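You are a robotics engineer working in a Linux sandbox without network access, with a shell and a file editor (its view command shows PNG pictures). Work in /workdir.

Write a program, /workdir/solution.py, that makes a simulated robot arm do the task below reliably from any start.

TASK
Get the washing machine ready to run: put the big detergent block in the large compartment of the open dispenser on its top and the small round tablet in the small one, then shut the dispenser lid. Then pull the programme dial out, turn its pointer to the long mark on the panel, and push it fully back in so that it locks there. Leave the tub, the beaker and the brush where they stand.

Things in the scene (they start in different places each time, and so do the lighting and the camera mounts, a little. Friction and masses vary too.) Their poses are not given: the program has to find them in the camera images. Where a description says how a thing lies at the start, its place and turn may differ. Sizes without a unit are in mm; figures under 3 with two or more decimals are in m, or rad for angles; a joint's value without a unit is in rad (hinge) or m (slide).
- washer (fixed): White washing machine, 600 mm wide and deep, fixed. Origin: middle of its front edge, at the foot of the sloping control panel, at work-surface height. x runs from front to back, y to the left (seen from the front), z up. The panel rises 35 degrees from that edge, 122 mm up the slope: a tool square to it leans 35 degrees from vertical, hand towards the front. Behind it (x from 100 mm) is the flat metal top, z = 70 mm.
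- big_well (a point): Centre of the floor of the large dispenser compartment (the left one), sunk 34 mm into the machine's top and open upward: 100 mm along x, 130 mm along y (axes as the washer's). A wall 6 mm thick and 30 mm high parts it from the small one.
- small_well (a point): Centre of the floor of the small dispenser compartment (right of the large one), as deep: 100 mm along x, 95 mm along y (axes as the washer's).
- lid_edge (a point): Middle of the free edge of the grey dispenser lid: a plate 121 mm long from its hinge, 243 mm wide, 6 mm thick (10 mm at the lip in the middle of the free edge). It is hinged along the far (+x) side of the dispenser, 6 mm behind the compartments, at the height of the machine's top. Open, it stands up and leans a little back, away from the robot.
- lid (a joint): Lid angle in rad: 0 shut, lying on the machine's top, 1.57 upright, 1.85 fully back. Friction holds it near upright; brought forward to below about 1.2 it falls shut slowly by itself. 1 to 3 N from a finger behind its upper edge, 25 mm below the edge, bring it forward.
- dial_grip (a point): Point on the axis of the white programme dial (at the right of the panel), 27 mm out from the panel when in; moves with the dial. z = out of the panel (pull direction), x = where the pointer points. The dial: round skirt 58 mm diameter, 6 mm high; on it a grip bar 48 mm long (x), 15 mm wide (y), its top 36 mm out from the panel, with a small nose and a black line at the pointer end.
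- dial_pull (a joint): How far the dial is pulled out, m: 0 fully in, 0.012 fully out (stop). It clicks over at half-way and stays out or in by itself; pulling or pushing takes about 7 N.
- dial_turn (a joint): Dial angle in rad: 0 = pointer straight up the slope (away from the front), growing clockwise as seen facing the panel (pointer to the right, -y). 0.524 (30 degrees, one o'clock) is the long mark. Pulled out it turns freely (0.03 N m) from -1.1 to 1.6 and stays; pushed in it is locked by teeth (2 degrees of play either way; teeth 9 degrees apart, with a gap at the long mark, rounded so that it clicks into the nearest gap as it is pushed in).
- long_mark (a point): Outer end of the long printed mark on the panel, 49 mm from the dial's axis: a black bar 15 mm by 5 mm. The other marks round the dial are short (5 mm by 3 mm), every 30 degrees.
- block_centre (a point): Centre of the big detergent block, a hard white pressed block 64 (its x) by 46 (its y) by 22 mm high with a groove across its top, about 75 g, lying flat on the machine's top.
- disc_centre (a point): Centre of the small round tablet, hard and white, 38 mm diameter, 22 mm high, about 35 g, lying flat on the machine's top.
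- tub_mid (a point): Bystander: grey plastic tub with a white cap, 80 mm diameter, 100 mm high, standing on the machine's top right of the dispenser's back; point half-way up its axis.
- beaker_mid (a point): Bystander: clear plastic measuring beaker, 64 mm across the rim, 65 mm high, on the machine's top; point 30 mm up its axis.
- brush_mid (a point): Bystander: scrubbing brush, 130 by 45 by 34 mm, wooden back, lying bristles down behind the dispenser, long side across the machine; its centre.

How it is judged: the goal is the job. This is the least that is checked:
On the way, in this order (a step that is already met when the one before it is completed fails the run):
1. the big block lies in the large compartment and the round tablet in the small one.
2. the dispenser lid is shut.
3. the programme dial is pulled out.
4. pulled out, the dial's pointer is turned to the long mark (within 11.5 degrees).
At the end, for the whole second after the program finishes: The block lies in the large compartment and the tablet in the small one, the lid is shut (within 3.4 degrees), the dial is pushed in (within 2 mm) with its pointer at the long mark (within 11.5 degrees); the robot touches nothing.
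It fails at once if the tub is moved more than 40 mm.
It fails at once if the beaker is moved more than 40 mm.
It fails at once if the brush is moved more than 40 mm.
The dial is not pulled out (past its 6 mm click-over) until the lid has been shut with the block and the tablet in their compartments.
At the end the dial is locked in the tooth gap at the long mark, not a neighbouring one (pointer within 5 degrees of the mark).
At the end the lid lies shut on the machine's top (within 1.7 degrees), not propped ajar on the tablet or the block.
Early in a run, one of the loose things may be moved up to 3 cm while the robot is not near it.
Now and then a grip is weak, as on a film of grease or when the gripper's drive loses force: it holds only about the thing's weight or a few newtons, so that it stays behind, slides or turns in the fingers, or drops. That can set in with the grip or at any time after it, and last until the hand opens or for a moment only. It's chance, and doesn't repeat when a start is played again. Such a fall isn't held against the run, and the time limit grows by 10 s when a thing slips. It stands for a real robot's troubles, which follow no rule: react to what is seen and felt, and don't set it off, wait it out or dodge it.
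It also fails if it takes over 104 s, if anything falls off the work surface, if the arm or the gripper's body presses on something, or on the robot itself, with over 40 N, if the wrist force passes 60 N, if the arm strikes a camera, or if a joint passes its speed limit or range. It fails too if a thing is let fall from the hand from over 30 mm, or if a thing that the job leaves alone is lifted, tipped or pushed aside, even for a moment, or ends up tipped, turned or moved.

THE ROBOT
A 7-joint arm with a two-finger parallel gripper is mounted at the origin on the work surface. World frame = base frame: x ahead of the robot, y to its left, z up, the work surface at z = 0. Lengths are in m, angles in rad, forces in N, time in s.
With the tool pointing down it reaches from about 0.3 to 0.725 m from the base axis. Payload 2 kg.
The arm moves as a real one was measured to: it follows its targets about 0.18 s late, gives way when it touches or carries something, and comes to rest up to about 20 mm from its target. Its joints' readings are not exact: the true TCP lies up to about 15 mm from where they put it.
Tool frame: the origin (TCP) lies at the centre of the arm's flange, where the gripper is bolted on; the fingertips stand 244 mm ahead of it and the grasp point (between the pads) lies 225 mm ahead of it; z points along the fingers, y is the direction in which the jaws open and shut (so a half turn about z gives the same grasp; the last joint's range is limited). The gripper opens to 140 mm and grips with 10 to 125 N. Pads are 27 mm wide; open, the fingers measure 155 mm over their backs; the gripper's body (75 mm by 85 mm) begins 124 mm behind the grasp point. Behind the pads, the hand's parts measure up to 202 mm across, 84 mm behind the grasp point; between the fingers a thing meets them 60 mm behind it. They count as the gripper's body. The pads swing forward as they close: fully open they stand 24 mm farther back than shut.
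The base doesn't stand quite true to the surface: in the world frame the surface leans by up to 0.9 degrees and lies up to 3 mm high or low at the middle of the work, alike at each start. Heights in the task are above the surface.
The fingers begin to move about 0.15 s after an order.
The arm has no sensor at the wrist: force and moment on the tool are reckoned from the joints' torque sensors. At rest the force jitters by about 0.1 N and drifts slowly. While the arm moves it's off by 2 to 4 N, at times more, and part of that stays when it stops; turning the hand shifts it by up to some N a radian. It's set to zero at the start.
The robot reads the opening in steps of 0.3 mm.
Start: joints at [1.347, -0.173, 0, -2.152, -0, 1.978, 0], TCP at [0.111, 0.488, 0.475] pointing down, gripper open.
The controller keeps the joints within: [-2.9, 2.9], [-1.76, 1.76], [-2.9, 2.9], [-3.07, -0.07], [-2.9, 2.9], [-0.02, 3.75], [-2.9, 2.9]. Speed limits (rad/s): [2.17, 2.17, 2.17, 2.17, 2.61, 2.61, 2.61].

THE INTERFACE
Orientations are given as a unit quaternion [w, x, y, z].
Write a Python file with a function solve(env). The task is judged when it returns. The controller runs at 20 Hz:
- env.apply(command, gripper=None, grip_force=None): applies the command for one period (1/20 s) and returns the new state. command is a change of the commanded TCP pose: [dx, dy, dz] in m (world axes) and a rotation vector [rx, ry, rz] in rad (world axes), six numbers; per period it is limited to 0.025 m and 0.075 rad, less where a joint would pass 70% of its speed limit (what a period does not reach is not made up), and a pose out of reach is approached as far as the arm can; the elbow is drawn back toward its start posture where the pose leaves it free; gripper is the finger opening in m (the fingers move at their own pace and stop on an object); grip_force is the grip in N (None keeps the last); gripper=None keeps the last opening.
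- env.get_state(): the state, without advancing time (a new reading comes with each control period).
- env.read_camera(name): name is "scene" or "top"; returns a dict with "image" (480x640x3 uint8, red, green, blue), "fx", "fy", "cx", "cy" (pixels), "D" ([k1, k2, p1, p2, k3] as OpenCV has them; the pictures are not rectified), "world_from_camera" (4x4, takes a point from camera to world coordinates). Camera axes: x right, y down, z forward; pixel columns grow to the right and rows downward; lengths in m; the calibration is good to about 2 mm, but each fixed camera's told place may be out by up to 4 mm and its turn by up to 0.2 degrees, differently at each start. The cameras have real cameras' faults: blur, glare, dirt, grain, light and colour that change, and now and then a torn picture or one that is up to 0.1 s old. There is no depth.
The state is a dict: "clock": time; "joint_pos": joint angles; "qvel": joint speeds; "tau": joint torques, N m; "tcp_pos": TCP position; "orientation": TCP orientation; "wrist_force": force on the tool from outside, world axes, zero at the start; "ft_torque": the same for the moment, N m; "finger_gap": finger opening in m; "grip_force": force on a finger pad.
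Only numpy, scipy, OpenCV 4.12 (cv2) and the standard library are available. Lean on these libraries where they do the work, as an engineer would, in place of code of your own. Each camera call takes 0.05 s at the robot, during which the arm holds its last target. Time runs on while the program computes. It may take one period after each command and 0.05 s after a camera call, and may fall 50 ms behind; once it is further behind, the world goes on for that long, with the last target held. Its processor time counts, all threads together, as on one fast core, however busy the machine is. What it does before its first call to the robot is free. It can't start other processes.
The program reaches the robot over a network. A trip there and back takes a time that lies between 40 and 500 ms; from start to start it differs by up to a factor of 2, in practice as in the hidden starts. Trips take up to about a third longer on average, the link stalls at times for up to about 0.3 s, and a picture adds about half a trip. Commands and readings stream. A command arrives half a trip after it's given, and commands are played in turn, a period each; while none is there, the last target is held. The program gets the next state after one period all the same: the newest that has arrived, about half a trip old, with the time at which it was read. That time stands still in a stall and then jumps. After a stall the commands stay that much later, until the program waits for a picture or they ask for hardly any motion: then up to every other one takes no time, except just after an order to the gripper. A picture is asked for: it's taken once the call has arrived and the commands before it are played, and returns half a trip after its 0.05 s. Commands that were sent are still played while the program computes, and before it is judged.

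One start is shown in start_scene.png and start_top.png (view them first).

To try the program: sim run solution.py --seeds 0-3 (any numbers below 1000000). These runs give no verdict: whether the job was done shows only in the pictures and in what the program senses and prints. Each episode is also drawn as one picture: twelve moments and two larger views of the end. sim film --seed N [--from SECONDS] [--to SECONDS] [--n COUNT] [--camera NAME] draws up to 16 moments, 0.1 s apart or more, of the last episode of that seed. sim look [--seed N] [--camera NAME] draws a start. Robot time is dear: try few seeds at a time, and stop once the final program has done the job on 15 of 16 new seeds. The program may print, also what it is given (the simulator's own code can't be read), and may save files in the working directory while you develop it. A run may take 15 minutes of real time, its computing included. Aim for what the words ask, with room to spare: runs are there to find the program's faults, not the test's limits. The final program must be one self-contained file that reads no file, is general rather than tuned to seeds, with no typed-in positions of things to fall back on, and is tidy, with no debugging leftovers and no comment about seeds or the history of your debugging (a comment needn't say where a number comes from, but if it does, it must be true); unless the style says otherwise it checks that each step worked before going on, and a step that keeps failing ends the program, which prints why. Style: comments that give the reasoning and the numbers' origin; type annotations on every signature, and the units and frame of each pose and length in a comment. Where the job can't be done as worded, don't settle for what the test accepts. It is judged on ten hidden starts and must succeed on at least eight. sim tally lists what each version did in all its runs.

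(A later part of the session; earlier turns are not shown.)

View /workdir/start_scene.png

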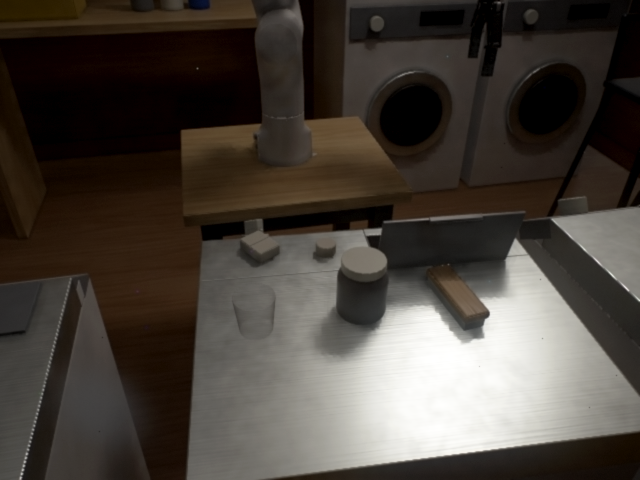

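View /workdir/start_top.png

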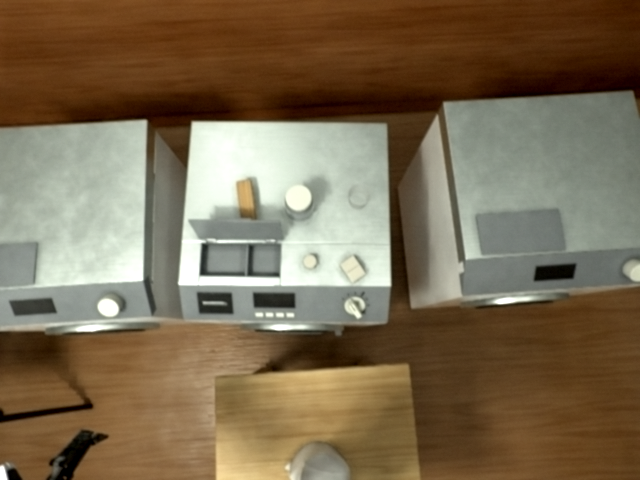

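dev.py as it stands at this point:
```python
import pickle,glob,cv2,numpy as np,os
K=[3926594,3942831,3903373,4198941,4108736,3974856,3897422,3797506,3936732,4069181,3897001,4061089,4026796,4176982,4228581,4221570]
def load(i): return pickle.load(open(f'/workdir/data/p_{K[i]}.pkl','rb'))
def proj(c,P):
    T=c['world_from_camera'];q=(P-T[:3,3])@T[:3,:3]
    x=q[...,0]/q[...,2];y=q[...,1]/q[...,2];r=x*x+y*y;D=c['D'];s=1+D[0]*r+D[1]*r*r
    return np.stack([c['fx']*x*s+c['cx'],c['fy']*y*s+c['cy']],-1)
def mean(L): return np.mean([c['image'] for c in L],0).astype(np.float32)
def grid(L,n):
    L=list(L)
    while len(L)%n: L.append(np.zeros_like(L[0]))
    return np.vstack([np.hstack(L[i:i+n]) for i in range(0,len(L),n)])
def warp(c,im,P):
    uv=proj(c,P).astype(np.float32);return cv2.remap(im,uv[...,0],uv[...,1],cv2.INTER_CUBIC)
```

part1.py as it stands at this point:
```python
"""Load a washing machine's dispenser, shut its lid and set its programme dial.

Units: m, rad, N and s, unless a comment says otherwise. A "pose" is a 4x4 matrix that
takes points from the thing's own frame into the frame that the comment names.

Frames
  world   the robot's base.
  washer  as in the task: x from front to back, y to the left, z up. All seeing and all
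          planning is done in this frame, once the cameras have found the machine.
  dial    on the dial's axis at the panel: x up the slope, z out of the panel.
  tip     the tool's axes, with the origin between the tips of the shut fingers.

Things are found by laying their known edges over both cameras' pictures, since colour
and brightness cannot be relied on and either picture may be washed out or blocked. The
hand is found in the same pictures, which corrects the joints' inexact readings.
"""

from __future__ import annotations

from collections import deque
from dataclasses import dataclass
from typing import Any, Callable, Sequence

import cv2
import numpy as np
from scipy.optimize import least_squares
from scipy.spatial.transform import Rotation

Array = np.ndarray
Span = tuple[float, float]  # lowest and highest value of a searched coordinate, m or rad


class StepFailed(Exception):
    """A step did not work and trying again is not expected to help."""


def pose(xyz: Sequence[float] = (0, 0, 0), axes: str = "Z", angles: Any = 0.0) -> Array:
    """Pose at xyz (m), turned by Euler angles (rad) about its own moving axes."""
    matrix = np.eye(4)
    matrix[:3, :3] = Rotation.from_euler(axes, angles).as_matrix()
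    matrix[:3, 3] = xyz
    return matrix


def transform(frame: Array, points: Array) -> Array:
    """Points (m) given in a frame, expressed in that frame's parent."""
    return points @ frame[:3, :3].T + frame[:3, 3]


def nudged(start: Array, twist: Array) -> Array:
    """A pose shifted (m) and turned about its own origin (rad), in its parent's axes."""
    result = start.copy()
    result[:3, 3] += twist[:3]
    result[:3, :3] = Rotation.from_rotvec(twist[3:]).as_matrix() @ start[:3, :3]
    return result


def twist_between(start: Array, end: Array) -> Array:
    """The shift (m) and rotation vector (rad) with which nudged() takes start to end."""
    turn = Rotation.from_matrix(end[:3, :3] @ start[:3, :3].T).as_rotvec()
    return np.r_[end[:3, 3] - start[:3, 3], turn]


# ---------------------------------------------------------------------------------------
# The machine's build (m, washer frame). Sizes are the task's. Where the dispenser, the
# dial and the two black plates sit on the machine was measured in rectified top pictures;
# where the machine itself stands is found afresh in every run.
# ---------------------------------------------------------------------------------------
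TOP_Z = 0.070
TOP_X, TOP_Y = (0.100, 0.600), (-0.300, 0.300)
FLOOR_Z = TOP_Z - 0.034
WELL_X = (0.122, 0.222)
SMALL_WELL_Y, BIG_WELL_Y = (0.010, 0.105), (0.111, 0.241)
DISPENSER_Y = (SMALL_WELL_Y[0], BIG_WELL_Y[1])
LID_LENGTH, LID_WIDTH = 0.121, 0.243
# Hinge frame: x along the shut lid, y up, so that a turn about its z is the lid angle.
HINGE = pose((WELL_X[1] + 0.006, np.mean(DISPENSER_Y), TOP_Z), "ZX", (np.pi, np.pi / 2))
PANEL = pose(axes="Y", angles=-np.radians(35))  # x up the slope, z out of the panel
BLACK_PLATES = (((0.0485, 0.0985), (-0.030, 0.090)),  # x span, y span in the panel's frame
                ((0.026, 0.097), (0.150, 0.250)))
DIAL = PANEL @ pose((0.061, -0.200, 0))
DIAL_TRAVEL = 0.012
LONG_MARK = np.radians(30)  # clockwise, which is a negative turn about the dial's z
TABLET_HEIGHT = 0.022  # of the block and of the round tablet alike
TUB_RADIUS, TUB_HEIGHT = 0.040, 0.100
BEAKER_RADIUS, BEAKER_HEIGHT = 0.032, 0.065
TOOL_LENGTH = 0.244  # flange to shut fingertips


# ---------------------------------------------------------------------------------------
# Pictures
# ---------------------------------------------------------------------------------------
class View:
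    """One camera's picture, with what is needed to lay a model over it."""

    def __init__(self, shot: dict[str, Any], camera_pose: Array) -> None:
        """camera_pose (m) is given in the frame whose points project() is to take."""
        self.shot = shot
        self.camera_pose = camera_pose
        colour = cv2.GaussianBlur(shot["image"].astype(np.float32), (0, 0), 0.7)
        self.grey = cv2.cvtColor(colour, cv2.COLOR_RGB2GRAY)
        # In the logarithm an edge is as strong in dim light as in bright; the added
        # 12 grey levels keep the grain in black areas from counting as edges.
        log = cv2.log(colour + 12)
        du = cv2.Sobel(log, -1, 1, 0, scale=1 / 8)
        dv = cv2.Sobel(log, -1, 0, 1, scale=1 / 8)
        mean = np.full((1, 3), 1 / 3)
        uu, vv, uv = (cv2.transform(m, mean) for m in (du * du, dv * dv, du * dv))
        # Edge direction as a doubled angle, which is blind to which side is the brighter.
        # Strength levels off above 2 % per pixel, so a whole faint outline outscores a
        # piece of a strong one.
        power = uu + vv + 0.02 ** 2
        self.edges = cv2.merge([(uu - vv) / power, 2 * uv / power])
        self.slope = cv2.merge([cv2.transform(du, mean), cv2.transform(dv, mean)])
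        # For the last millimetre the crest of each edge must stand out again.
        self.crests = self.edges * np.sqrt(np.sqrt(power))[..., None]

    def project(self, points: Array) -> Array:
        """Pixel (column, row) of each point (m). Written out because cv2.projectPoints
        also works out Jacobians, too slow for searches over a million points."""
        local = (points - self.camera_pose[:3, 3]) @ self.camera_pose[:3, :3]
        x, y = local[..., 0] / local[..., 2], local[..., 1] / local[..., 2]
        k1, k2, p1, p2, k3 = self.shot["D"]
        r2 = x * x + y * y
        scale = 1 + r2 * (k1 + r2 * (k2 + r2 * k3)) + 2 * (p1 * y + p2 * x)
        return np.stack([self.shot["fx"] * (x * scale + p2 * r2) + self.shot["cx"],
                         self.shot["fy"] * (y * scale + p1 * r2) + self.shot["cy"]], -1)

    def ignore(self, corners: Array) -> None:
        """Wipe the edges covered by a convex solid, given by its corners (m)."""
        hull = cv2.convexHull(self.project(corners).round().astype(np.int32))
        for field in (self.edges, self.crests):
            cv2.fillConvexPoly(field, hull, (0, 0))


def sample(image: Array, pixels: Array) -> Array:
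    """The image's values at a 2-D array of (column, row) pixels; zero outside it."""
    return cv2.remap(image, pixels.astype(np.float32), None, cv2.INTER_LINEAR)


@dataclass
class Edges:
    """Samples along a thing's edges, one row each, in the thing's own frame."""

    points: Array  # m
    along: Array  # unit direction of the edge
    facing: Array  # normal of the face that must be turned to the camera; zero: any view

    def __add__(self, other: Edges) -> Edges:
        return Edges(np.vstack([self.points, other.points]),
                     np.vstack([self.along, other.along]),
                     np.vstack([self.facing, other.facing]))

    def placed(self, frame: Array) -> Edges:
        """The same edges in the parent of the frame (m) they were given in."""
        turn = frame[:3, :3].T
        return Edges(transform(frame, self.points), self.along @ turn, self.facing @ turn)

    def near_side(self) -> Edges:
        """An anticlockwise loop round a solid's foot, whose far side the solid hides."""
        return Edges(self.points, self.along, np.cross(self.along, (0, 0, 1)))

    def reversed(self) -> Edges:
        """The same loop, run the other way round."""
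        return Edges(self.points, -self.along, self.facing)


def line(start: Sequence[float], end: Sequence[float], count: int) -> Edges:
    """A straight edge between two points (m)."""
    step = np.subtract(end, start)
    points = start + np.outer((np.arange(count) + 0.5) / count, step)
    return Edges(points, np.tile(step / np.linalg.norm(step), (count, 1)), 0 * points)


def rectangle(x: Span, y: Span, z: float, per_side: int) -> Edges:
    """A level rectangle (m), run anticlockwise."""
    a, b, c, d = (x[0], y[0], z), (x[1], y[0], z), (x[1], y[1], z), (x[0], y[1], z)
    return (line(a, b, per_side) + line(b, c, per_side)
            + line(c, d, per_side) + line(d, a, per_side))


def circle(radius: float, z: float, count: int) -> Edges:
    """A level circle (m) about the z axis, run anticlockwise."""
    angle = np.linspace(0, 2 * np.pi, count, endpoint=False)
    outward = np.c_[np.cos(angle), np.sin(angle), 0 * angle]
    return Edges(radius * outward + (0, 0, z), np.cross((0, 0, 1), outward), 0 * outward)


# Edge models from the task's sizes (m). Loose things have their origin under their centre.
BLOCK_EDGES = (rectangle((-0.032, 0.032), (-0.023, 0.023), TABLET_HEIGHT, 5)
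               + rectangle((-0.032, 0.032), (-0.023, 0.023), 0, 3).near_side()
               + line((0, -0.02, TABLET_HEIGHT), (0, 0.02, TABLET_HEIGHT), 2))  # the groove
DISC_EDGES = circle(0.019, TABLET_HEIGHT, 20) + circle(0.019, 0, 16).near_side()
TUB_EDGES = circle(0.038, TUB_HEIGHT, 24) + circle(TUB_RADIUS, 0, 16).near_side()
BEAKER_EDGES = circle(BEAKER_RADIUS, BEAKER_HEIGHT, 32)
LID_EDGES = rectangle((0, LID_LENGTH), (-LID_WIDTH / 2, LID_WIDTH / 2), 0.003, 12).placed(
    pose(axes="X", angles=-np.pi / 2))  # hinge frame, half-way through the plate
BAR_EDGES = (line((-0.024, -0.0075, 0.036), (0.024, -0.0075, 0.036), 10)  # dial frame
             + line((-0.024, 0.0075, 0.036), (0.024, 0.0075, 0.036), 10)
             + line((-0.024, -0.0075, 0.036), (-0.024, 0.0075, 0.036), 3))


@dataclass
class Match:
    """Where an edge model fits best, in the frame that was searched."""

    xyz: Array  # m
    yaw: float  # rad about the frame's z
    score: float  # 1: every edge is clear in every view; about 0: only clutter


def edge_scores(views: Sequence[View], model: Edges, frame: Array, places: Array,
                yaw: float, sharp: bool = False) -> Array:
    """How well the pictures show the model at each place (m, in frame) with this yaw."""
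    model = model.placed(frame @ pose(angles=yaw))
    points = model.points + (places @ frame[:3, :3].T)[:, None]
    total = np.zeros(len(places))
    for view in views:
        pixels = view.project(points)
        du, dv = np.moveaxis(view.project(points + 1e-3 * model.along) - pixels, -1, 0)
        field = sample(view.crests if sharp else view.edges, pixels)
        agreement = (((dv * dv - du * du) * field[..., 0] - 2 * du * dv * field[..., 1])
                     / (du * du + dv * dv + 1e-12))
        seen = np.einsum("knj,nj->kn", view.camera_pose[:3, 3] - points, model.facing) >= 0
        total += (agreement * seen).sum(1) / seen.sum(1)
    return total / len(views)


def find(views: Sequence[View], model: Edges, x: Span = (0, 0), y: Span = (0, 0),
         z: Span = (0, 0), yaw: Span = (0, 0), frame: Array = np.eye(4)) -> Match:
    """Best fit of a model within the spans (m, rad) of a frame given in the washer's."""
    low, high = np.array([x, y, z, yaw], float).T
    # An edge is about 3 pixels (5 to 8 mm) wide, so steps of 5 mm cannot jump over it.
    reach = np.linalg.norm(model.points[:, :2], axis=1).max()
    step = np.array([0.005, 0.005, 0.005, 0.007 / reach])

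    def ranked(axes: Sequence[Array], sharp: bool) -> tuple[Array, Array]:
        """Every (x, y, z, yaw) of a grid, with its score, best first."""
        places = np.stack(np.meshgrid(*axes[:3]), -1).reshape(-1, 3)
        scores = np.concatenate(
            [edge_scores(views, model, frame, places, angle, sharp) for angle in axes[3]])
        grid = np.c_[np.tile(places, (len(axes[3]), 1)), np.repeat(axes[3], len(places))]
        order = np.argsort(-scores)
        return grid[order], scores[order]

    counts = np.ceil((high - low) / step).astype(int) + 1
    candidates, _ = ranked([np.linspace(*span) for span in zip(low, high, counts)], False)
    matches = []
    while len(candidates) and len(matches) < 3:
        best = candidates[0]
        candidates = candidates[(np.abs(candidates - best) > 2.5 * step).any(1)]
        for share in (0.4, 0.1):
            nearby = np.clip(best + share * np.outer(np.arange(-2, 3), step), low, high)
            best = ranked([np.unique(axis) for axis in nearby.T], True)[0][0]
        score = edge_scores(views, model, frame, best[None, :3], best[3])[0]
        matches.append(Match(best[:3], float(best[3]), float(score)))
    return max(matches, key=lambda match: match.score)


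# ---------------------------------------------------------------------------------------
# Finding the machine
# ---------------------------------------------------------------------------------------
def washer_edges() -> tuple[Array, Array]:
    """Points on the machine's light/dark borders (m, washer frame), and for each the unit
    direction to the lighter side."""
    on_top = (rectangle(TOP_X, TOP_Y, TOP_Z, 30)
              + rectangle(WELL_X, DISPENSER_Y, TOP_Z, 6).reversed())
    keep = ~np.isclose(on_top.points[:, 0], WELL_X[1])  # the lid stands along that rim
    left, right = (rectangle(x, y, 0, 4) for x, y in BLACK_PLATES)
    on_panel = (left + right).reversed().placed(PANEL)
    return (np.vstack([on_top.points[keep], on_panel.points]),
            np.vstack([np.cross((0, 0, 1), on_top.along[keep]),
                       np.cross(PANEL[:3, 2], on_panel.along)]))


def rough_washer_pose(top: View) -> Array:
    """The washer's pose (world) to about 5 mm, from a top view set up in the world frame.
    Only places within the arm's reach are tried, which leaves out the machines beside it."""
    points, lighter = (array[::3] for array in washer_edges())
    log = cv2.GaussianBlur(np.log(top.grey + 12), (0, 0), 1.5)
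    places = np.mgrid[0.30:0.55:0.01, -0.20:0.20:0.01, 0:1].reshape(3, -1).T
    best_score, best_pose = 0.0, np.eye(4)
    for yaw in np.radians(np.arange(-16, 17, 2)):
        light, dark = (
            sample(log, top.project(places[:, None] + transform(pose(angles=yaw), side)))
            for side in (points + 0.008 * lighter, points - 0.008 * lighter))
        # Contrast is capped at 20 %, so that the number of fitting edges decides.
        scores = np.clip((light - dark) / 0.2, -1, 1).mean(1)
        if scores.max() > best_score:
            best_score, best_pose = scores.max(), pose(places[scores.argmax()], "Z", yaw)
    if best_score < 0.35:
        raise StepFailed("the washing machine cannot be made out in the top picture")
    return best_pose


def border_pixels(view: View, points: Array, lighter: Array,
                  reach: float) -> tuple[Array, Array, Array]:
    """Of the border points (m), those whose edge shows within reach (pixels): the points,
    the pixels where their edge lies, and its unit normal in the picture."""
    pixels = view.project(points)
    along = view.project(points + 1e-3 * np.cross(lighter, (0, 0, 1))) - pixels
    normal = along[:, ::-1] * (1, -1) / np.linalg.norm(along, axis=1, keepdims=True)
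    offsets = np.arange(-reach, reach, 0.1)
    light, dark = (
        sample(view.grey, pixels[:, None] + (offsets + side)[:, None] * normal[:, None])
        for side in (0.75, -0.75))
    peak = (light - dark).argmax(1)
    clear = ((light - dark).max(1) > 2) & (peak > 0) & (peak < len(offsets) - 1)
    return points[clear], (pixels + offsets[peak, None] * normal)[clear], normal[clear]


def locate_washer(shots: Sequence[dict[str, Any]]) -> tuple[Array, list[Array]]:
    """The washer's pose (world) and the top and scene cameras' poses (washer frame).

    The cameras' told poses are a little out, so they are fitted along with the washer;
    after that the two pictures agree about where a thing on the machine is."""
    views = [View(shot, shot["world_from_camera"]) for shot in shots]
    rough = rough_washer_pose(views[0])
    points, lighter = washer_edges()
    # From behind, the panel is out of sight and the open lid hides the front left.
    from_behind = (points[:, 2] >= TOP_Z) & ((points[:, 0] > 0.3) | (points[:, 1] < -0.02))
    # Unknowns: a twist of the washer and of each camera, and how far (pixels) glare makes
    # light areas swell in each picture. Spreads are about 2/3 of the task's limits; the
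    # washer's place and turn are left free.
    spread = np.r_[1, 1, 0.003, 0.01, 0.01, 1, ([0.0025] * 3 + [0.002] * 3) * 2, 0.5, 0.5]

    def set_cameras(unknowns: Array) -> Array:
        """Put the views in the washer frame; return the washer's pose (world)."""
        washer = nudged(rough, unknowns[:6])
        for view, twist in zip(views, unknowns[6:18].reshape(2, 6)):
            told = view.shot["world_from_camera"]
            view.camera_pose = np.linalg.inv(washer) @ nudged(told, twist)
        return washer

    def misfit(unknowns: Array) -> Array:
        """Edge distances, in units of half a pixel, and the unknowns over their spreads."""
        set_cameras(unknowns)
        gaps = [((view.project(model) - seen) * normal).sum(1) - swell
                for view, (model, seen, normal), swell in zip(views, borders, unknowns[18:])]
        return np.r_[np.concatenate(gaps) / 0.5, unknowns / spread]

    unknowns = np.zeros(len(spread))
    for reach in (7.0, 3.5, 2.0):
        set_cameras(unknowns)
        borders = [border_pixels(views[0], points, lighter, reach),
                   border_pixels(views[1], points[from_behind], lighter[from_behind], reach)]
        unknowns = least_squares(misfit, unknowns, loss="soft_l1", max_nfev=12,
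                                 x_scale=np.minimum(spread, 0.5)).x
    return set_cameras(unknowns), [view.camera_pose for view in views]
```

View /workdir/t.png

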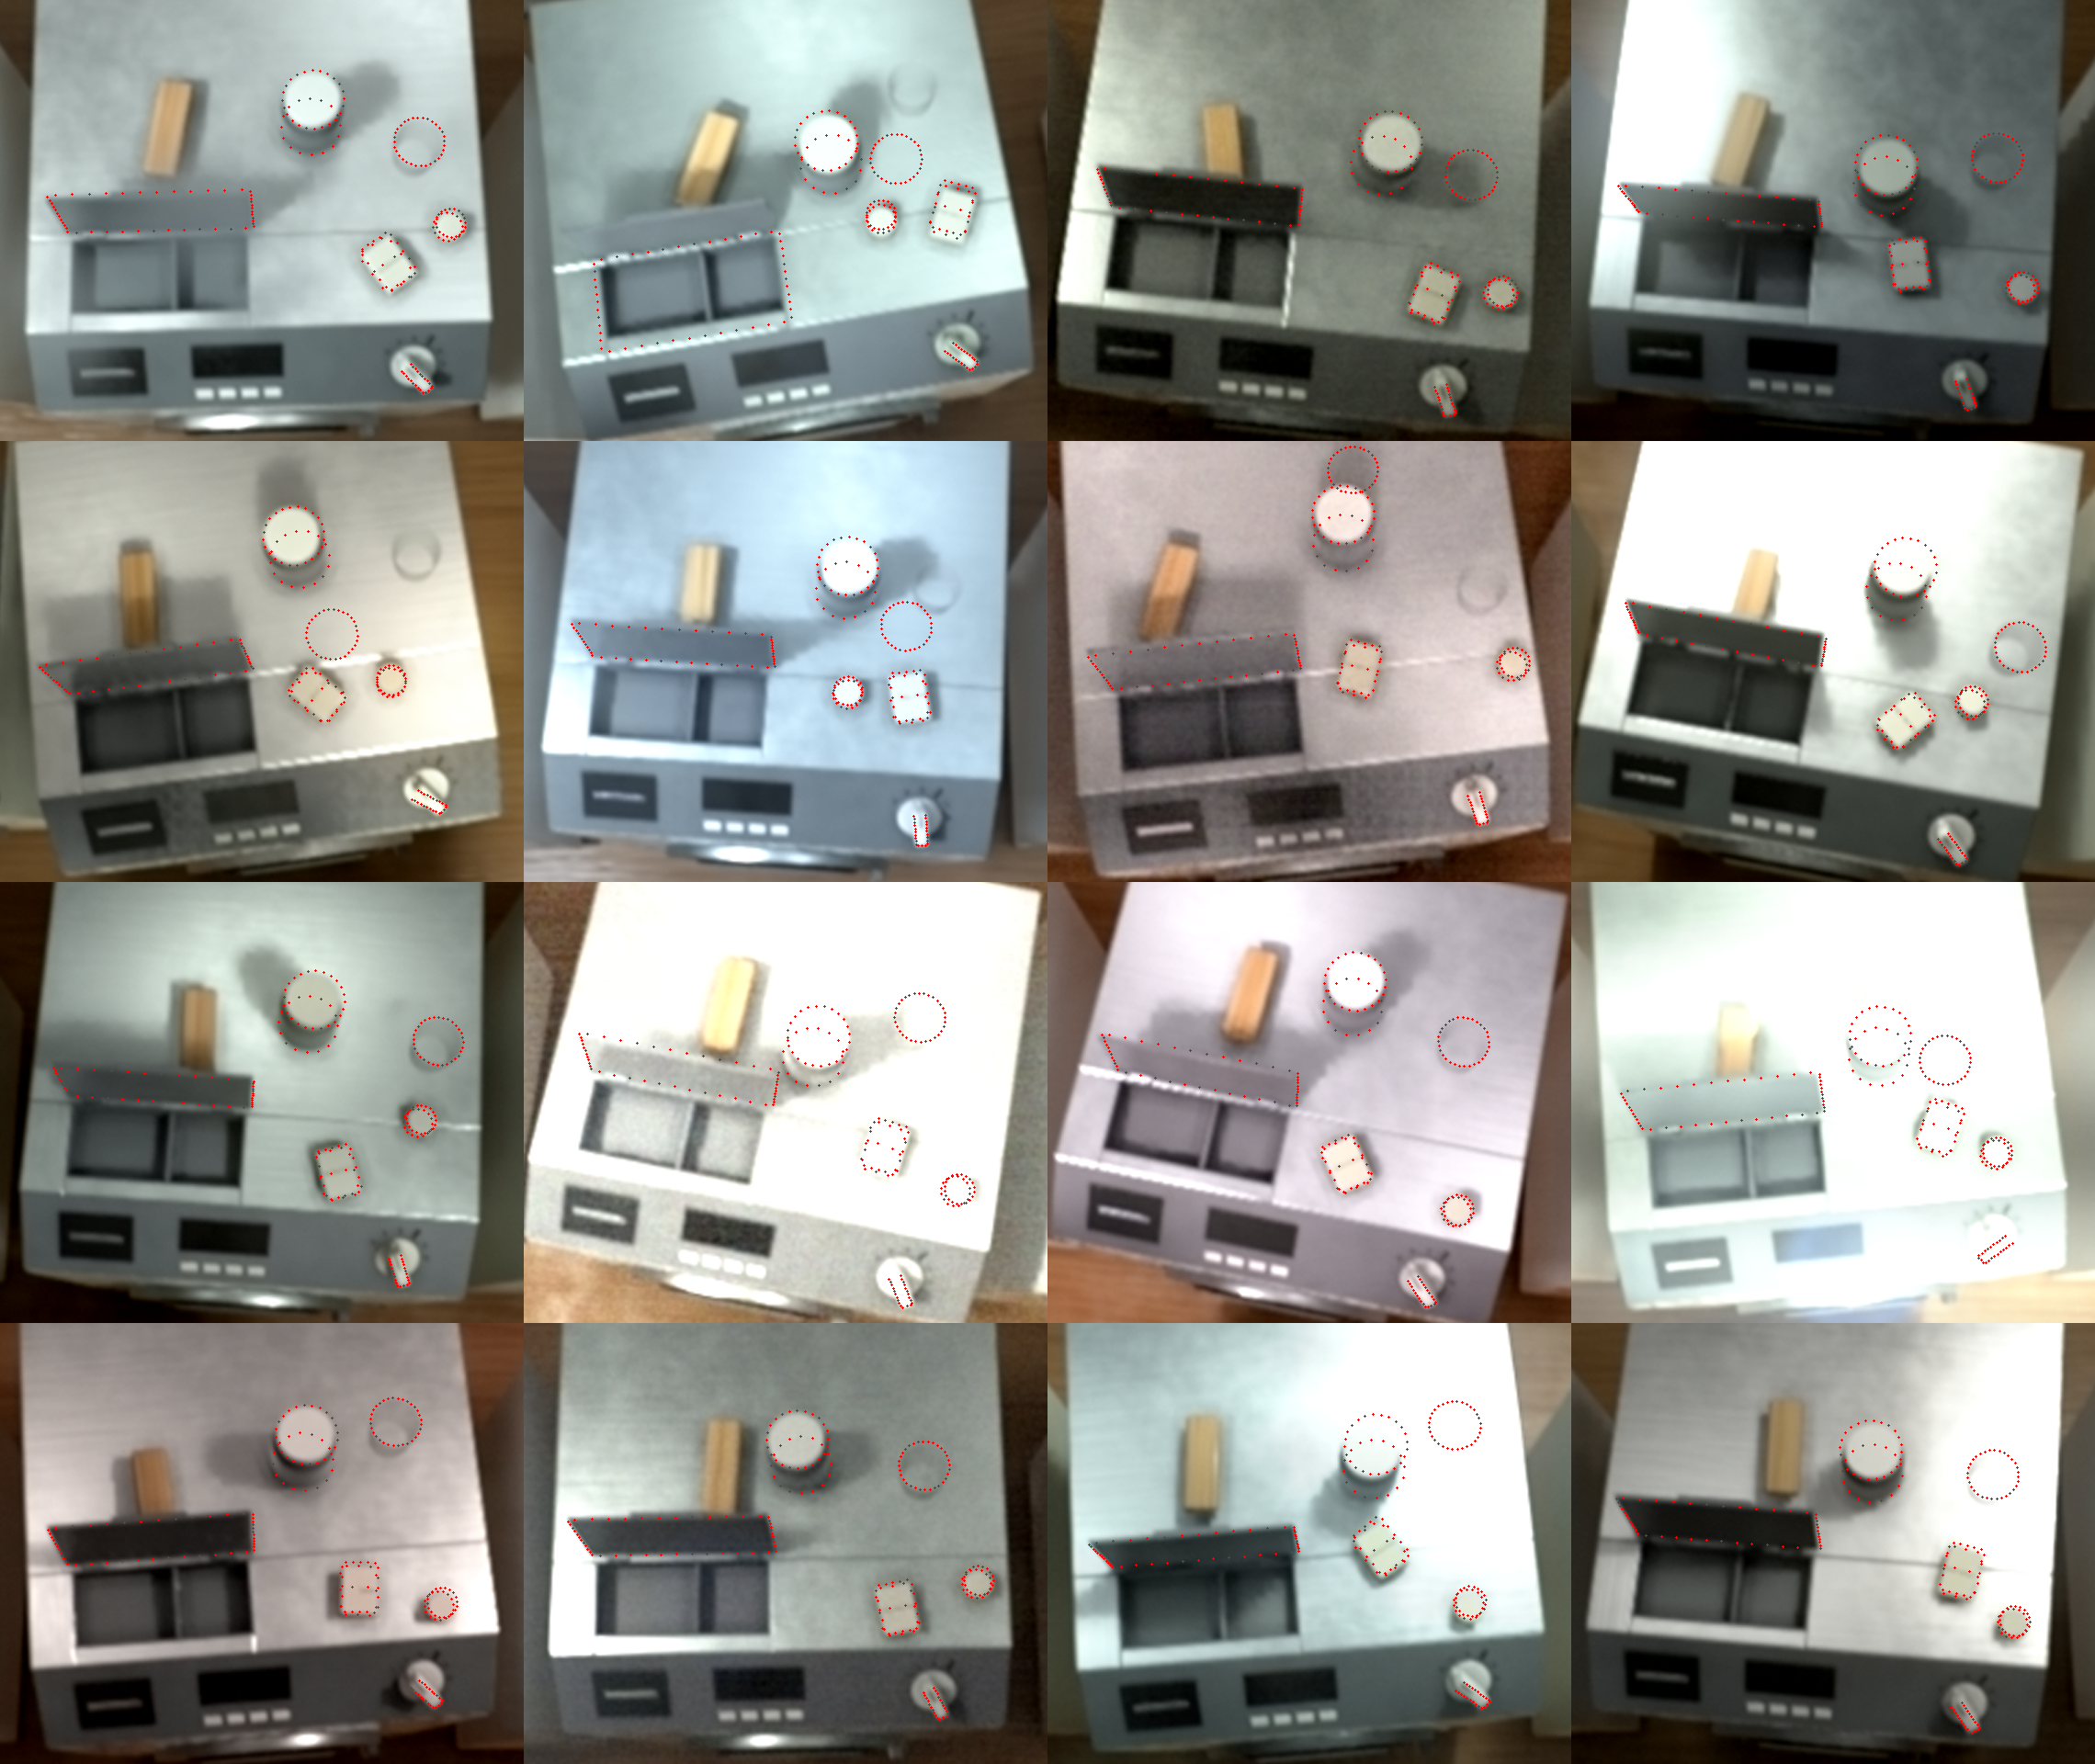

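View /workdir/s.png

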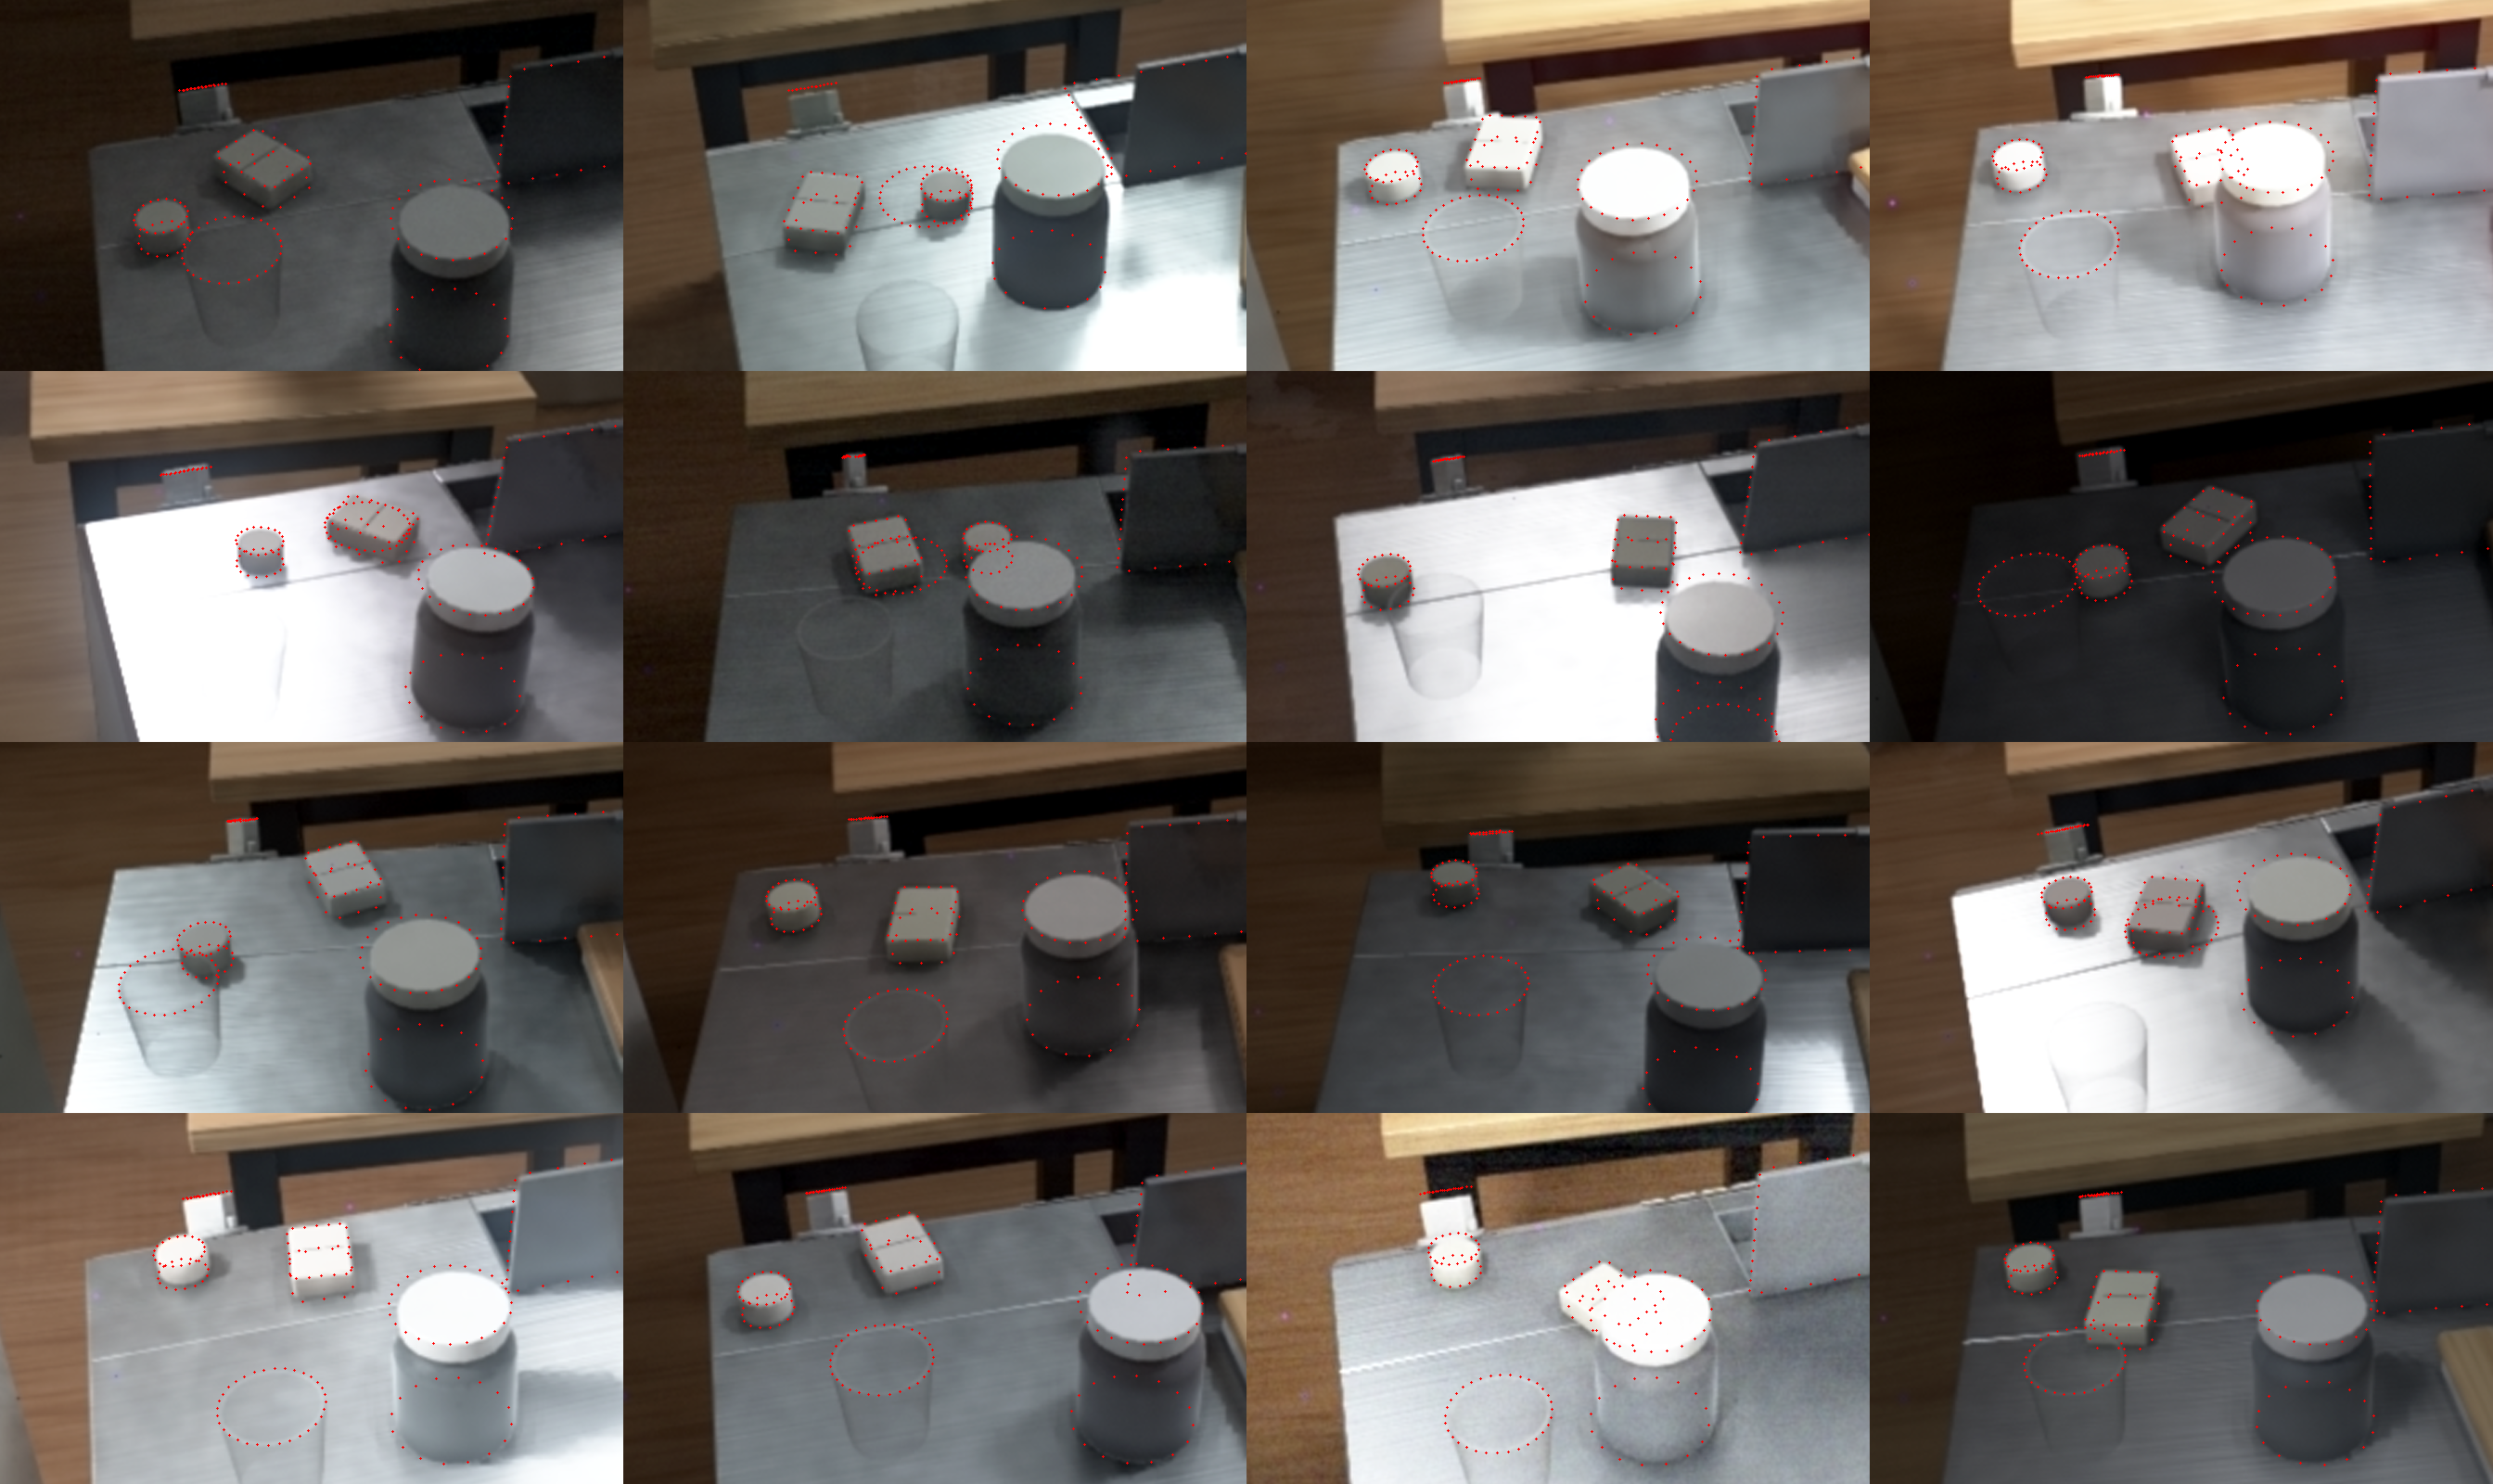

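```bash
cd /workdir; export OMP_NUM_THREADS=1 OPENBLAS_NUM_THREADS=1; cat > v7.py <<'E'
from dev import *
import numpy as np
np.set_printoptions(suppress=True,linewidth=200,precision=2)
src=open('part1.py').read()
SH=[[dict(d[n][0],image=mean(d[n][:3])) for n in('top','scene')] for d in map(load,range(16))]
import types,sys
for gam in(1,1.6,2.2):
 for sat in(0,1):
  for loss in('soft_l1','cauchy'):
    s=src.replace('peak = (light - dark).argmax(1)',f'peak = (light**{gam} - dark**{gam}).argmax(1)').replace('"soft_l1"',repr(loss))
    if sat:
        s=s.replace('normal)[clear], normal[clear]','normal)[clear], normal[clear], np.clip((sample(view.grey,(pixels + (offsets[peak, None]+2.5) * normal)[None])[0][clear]-215)/40,0,1)')
        s=s.replace('[((view.project(model) - seen) * normal).sum(1) - swell','[(((view.project(model) - seen) * normal).sum(1) - swell[0]-swell[1]*g)/(1+g)').replace('(model, seen, normal), swell in zip(views, borders, unknowns[18:])','(model, seen, normal,g), swell in zip(views, borders, unknowns[18:].reshape(2,2))').replace('* 2, 0.5, 0.5]','* 2, 0.3,1, 0.3,1]')
    m=types.ModuleType('m');sys.modules['m']=m;exec(s,m.__dict__)
    R=[]
    for sh in SH:
        W,C=m.locate_washer(sh);V=[m.View(a,c) for a,c in zip(sh,C)]
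        b=m.find(V,m.BLOCK_EDGES,(.13,.25),(-.25,-.05),(.07,.07),(-.9,.9))
        b=m.find(V,m.BLOCK_EDGES,*[(v-.008,v+.008) for v in b.xyz],(b.yaw-.1,b.yaw+.1))
        R.append([*m.Rotation.from_matrix(W[:3,:3]).as_rotvec(degrees=True)[:2],-m.transform(np.linalg.inv(W),np.array([.58,-.1,0]))[2]*1e3,b.xyz[2]*1e3-70,b.score])
    R=np.array(R);print(gam,sat,loss,R.mean(0),R.std(0),R[:,3].round(1))
E
python3 v7.py
```

```text
1 0 soft_l1 [-0.48  0.77  1.91 -1.66  0.72] [0.34 0.24 2.25 2.21 0.11] [-2.5 -7.  -2.5 -2.5  1.  -2.  -1.5  2.5  0.  -2.  -2.   1.   0.  -3.  -4.5 -1.5]
1 0 cauchy [-0.44  0.75  2.19 -2.53  0.72] [0.47 0.33 3.16 3.19 0.11] [-3.  -7.  -2.  -2.   1.5 -2.5 -1.   5.5 -0.5 -2.5 -1.  -8.  -6.5 -3.  -5.  -3.5]
1 1 soft_l1 [-0.48  0.76  1.53 -1.97  0.71] [0.28 0.2  1.7  2.01 0.12] [-3.  -7.  -2.  -2.   0.5 -2.5 -1.5 -0.5 -0.5 -2.  -2.  -6.   0.  -2.5 -1.   0.5]
1 1 cauchy [-0.42  0.74  1.35 -2.12  0.72] [0.23 0.26 2.15 2.18 0.11] [-3.  -7.  -1.5 -2.   1.  -2.5 -2.  -0.5 -0.5 -2.5 -1.   0.  -6.5 -2.5 -4.   0.5]
1.6 0 soft_l1 [-0.46  0.73  1.68 -1.41  0.72] [0.35 0.23 2.24 2.23 0.11] [-2.5 -7.  -2.  -1.5  1.5 -2.  -1.   2.5  0.  -2.  -1.   1.   0.  -3.  -4.5 -1. ]
1.6 0 cauchy [-0.41  0.77  1.84 -1.44  0.72] [0.44 0.26 3.04 2.4  0.11] [-2.5 -7.  -2.  -1.5  1.  -2.  -1.   4.5  0.  -2.  -1.   0.   0.  -2.5 -4.5 -2.5]
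1.6 1 soft_l1 [-0.45  0.76  1.15 -1.53  0.72] [0.26 0.18 1.59 1.71 0.11] [-2.5 -6.  -2.  -1.5  1.  -2.  -1.   0.   0.  -2.  -1.  -3.   0.5 -2.5 -3.   0.5]
1.6 1 cauchy [-0.4   0.77  1.03 -1.53  0.72] [0.18 0.28 2.07 1.73 0.11] [-2.5 -6.  -2.  -3.   1.  -2.  -1.   0.   0.  -2.  -1.  -0.5  0.  -2.5 -3.5  0.5]
2.2 0 soft_l1 [-0.41  0.71  1.33 -0.72  0.72] [0.32 0.21 2.15 2.28 0.11] [-2.5 -6.5 -2.   4.   1.5 -1.5 -1.   2.   0.5 -2.  -1.   0.5  0.5 -2.5 -0.5 -1. ]
2.2 0 cauchy [-0.39  0.73  2.21 -1.34  0.71] [0.44 0.28 3.62 1.88 0.11] [-2.5 -0.5 -2.  -2.   1.5 -1.5 -1.   1.   0.5 -1.5 -1.   0.5  0.  -3.5 -3.5 -6. ]
2.2 1 soft_l1 [-0.38  0.72  0.63 -0.56  0.72] [0.13 0.2  1.4  2.22 0.11] [-2.5 -5.5 -2.  -1.   1.  -1.5 -1.   1.   0.5 -2.  -0.5  0.5  0.5 -2.5  5.   1. ]
2.2 1 cauchy [-0.38  0.79  0.57 -0.81  0.72] [0.19 0.27 2.1  1.3  0.1 ] [-2.5 -2.  -1.5 -1.   1.  -1.5 -1.   1.   0.  -2.  -0.5  0.5  0.5 -2.  -3.   1. ]
```

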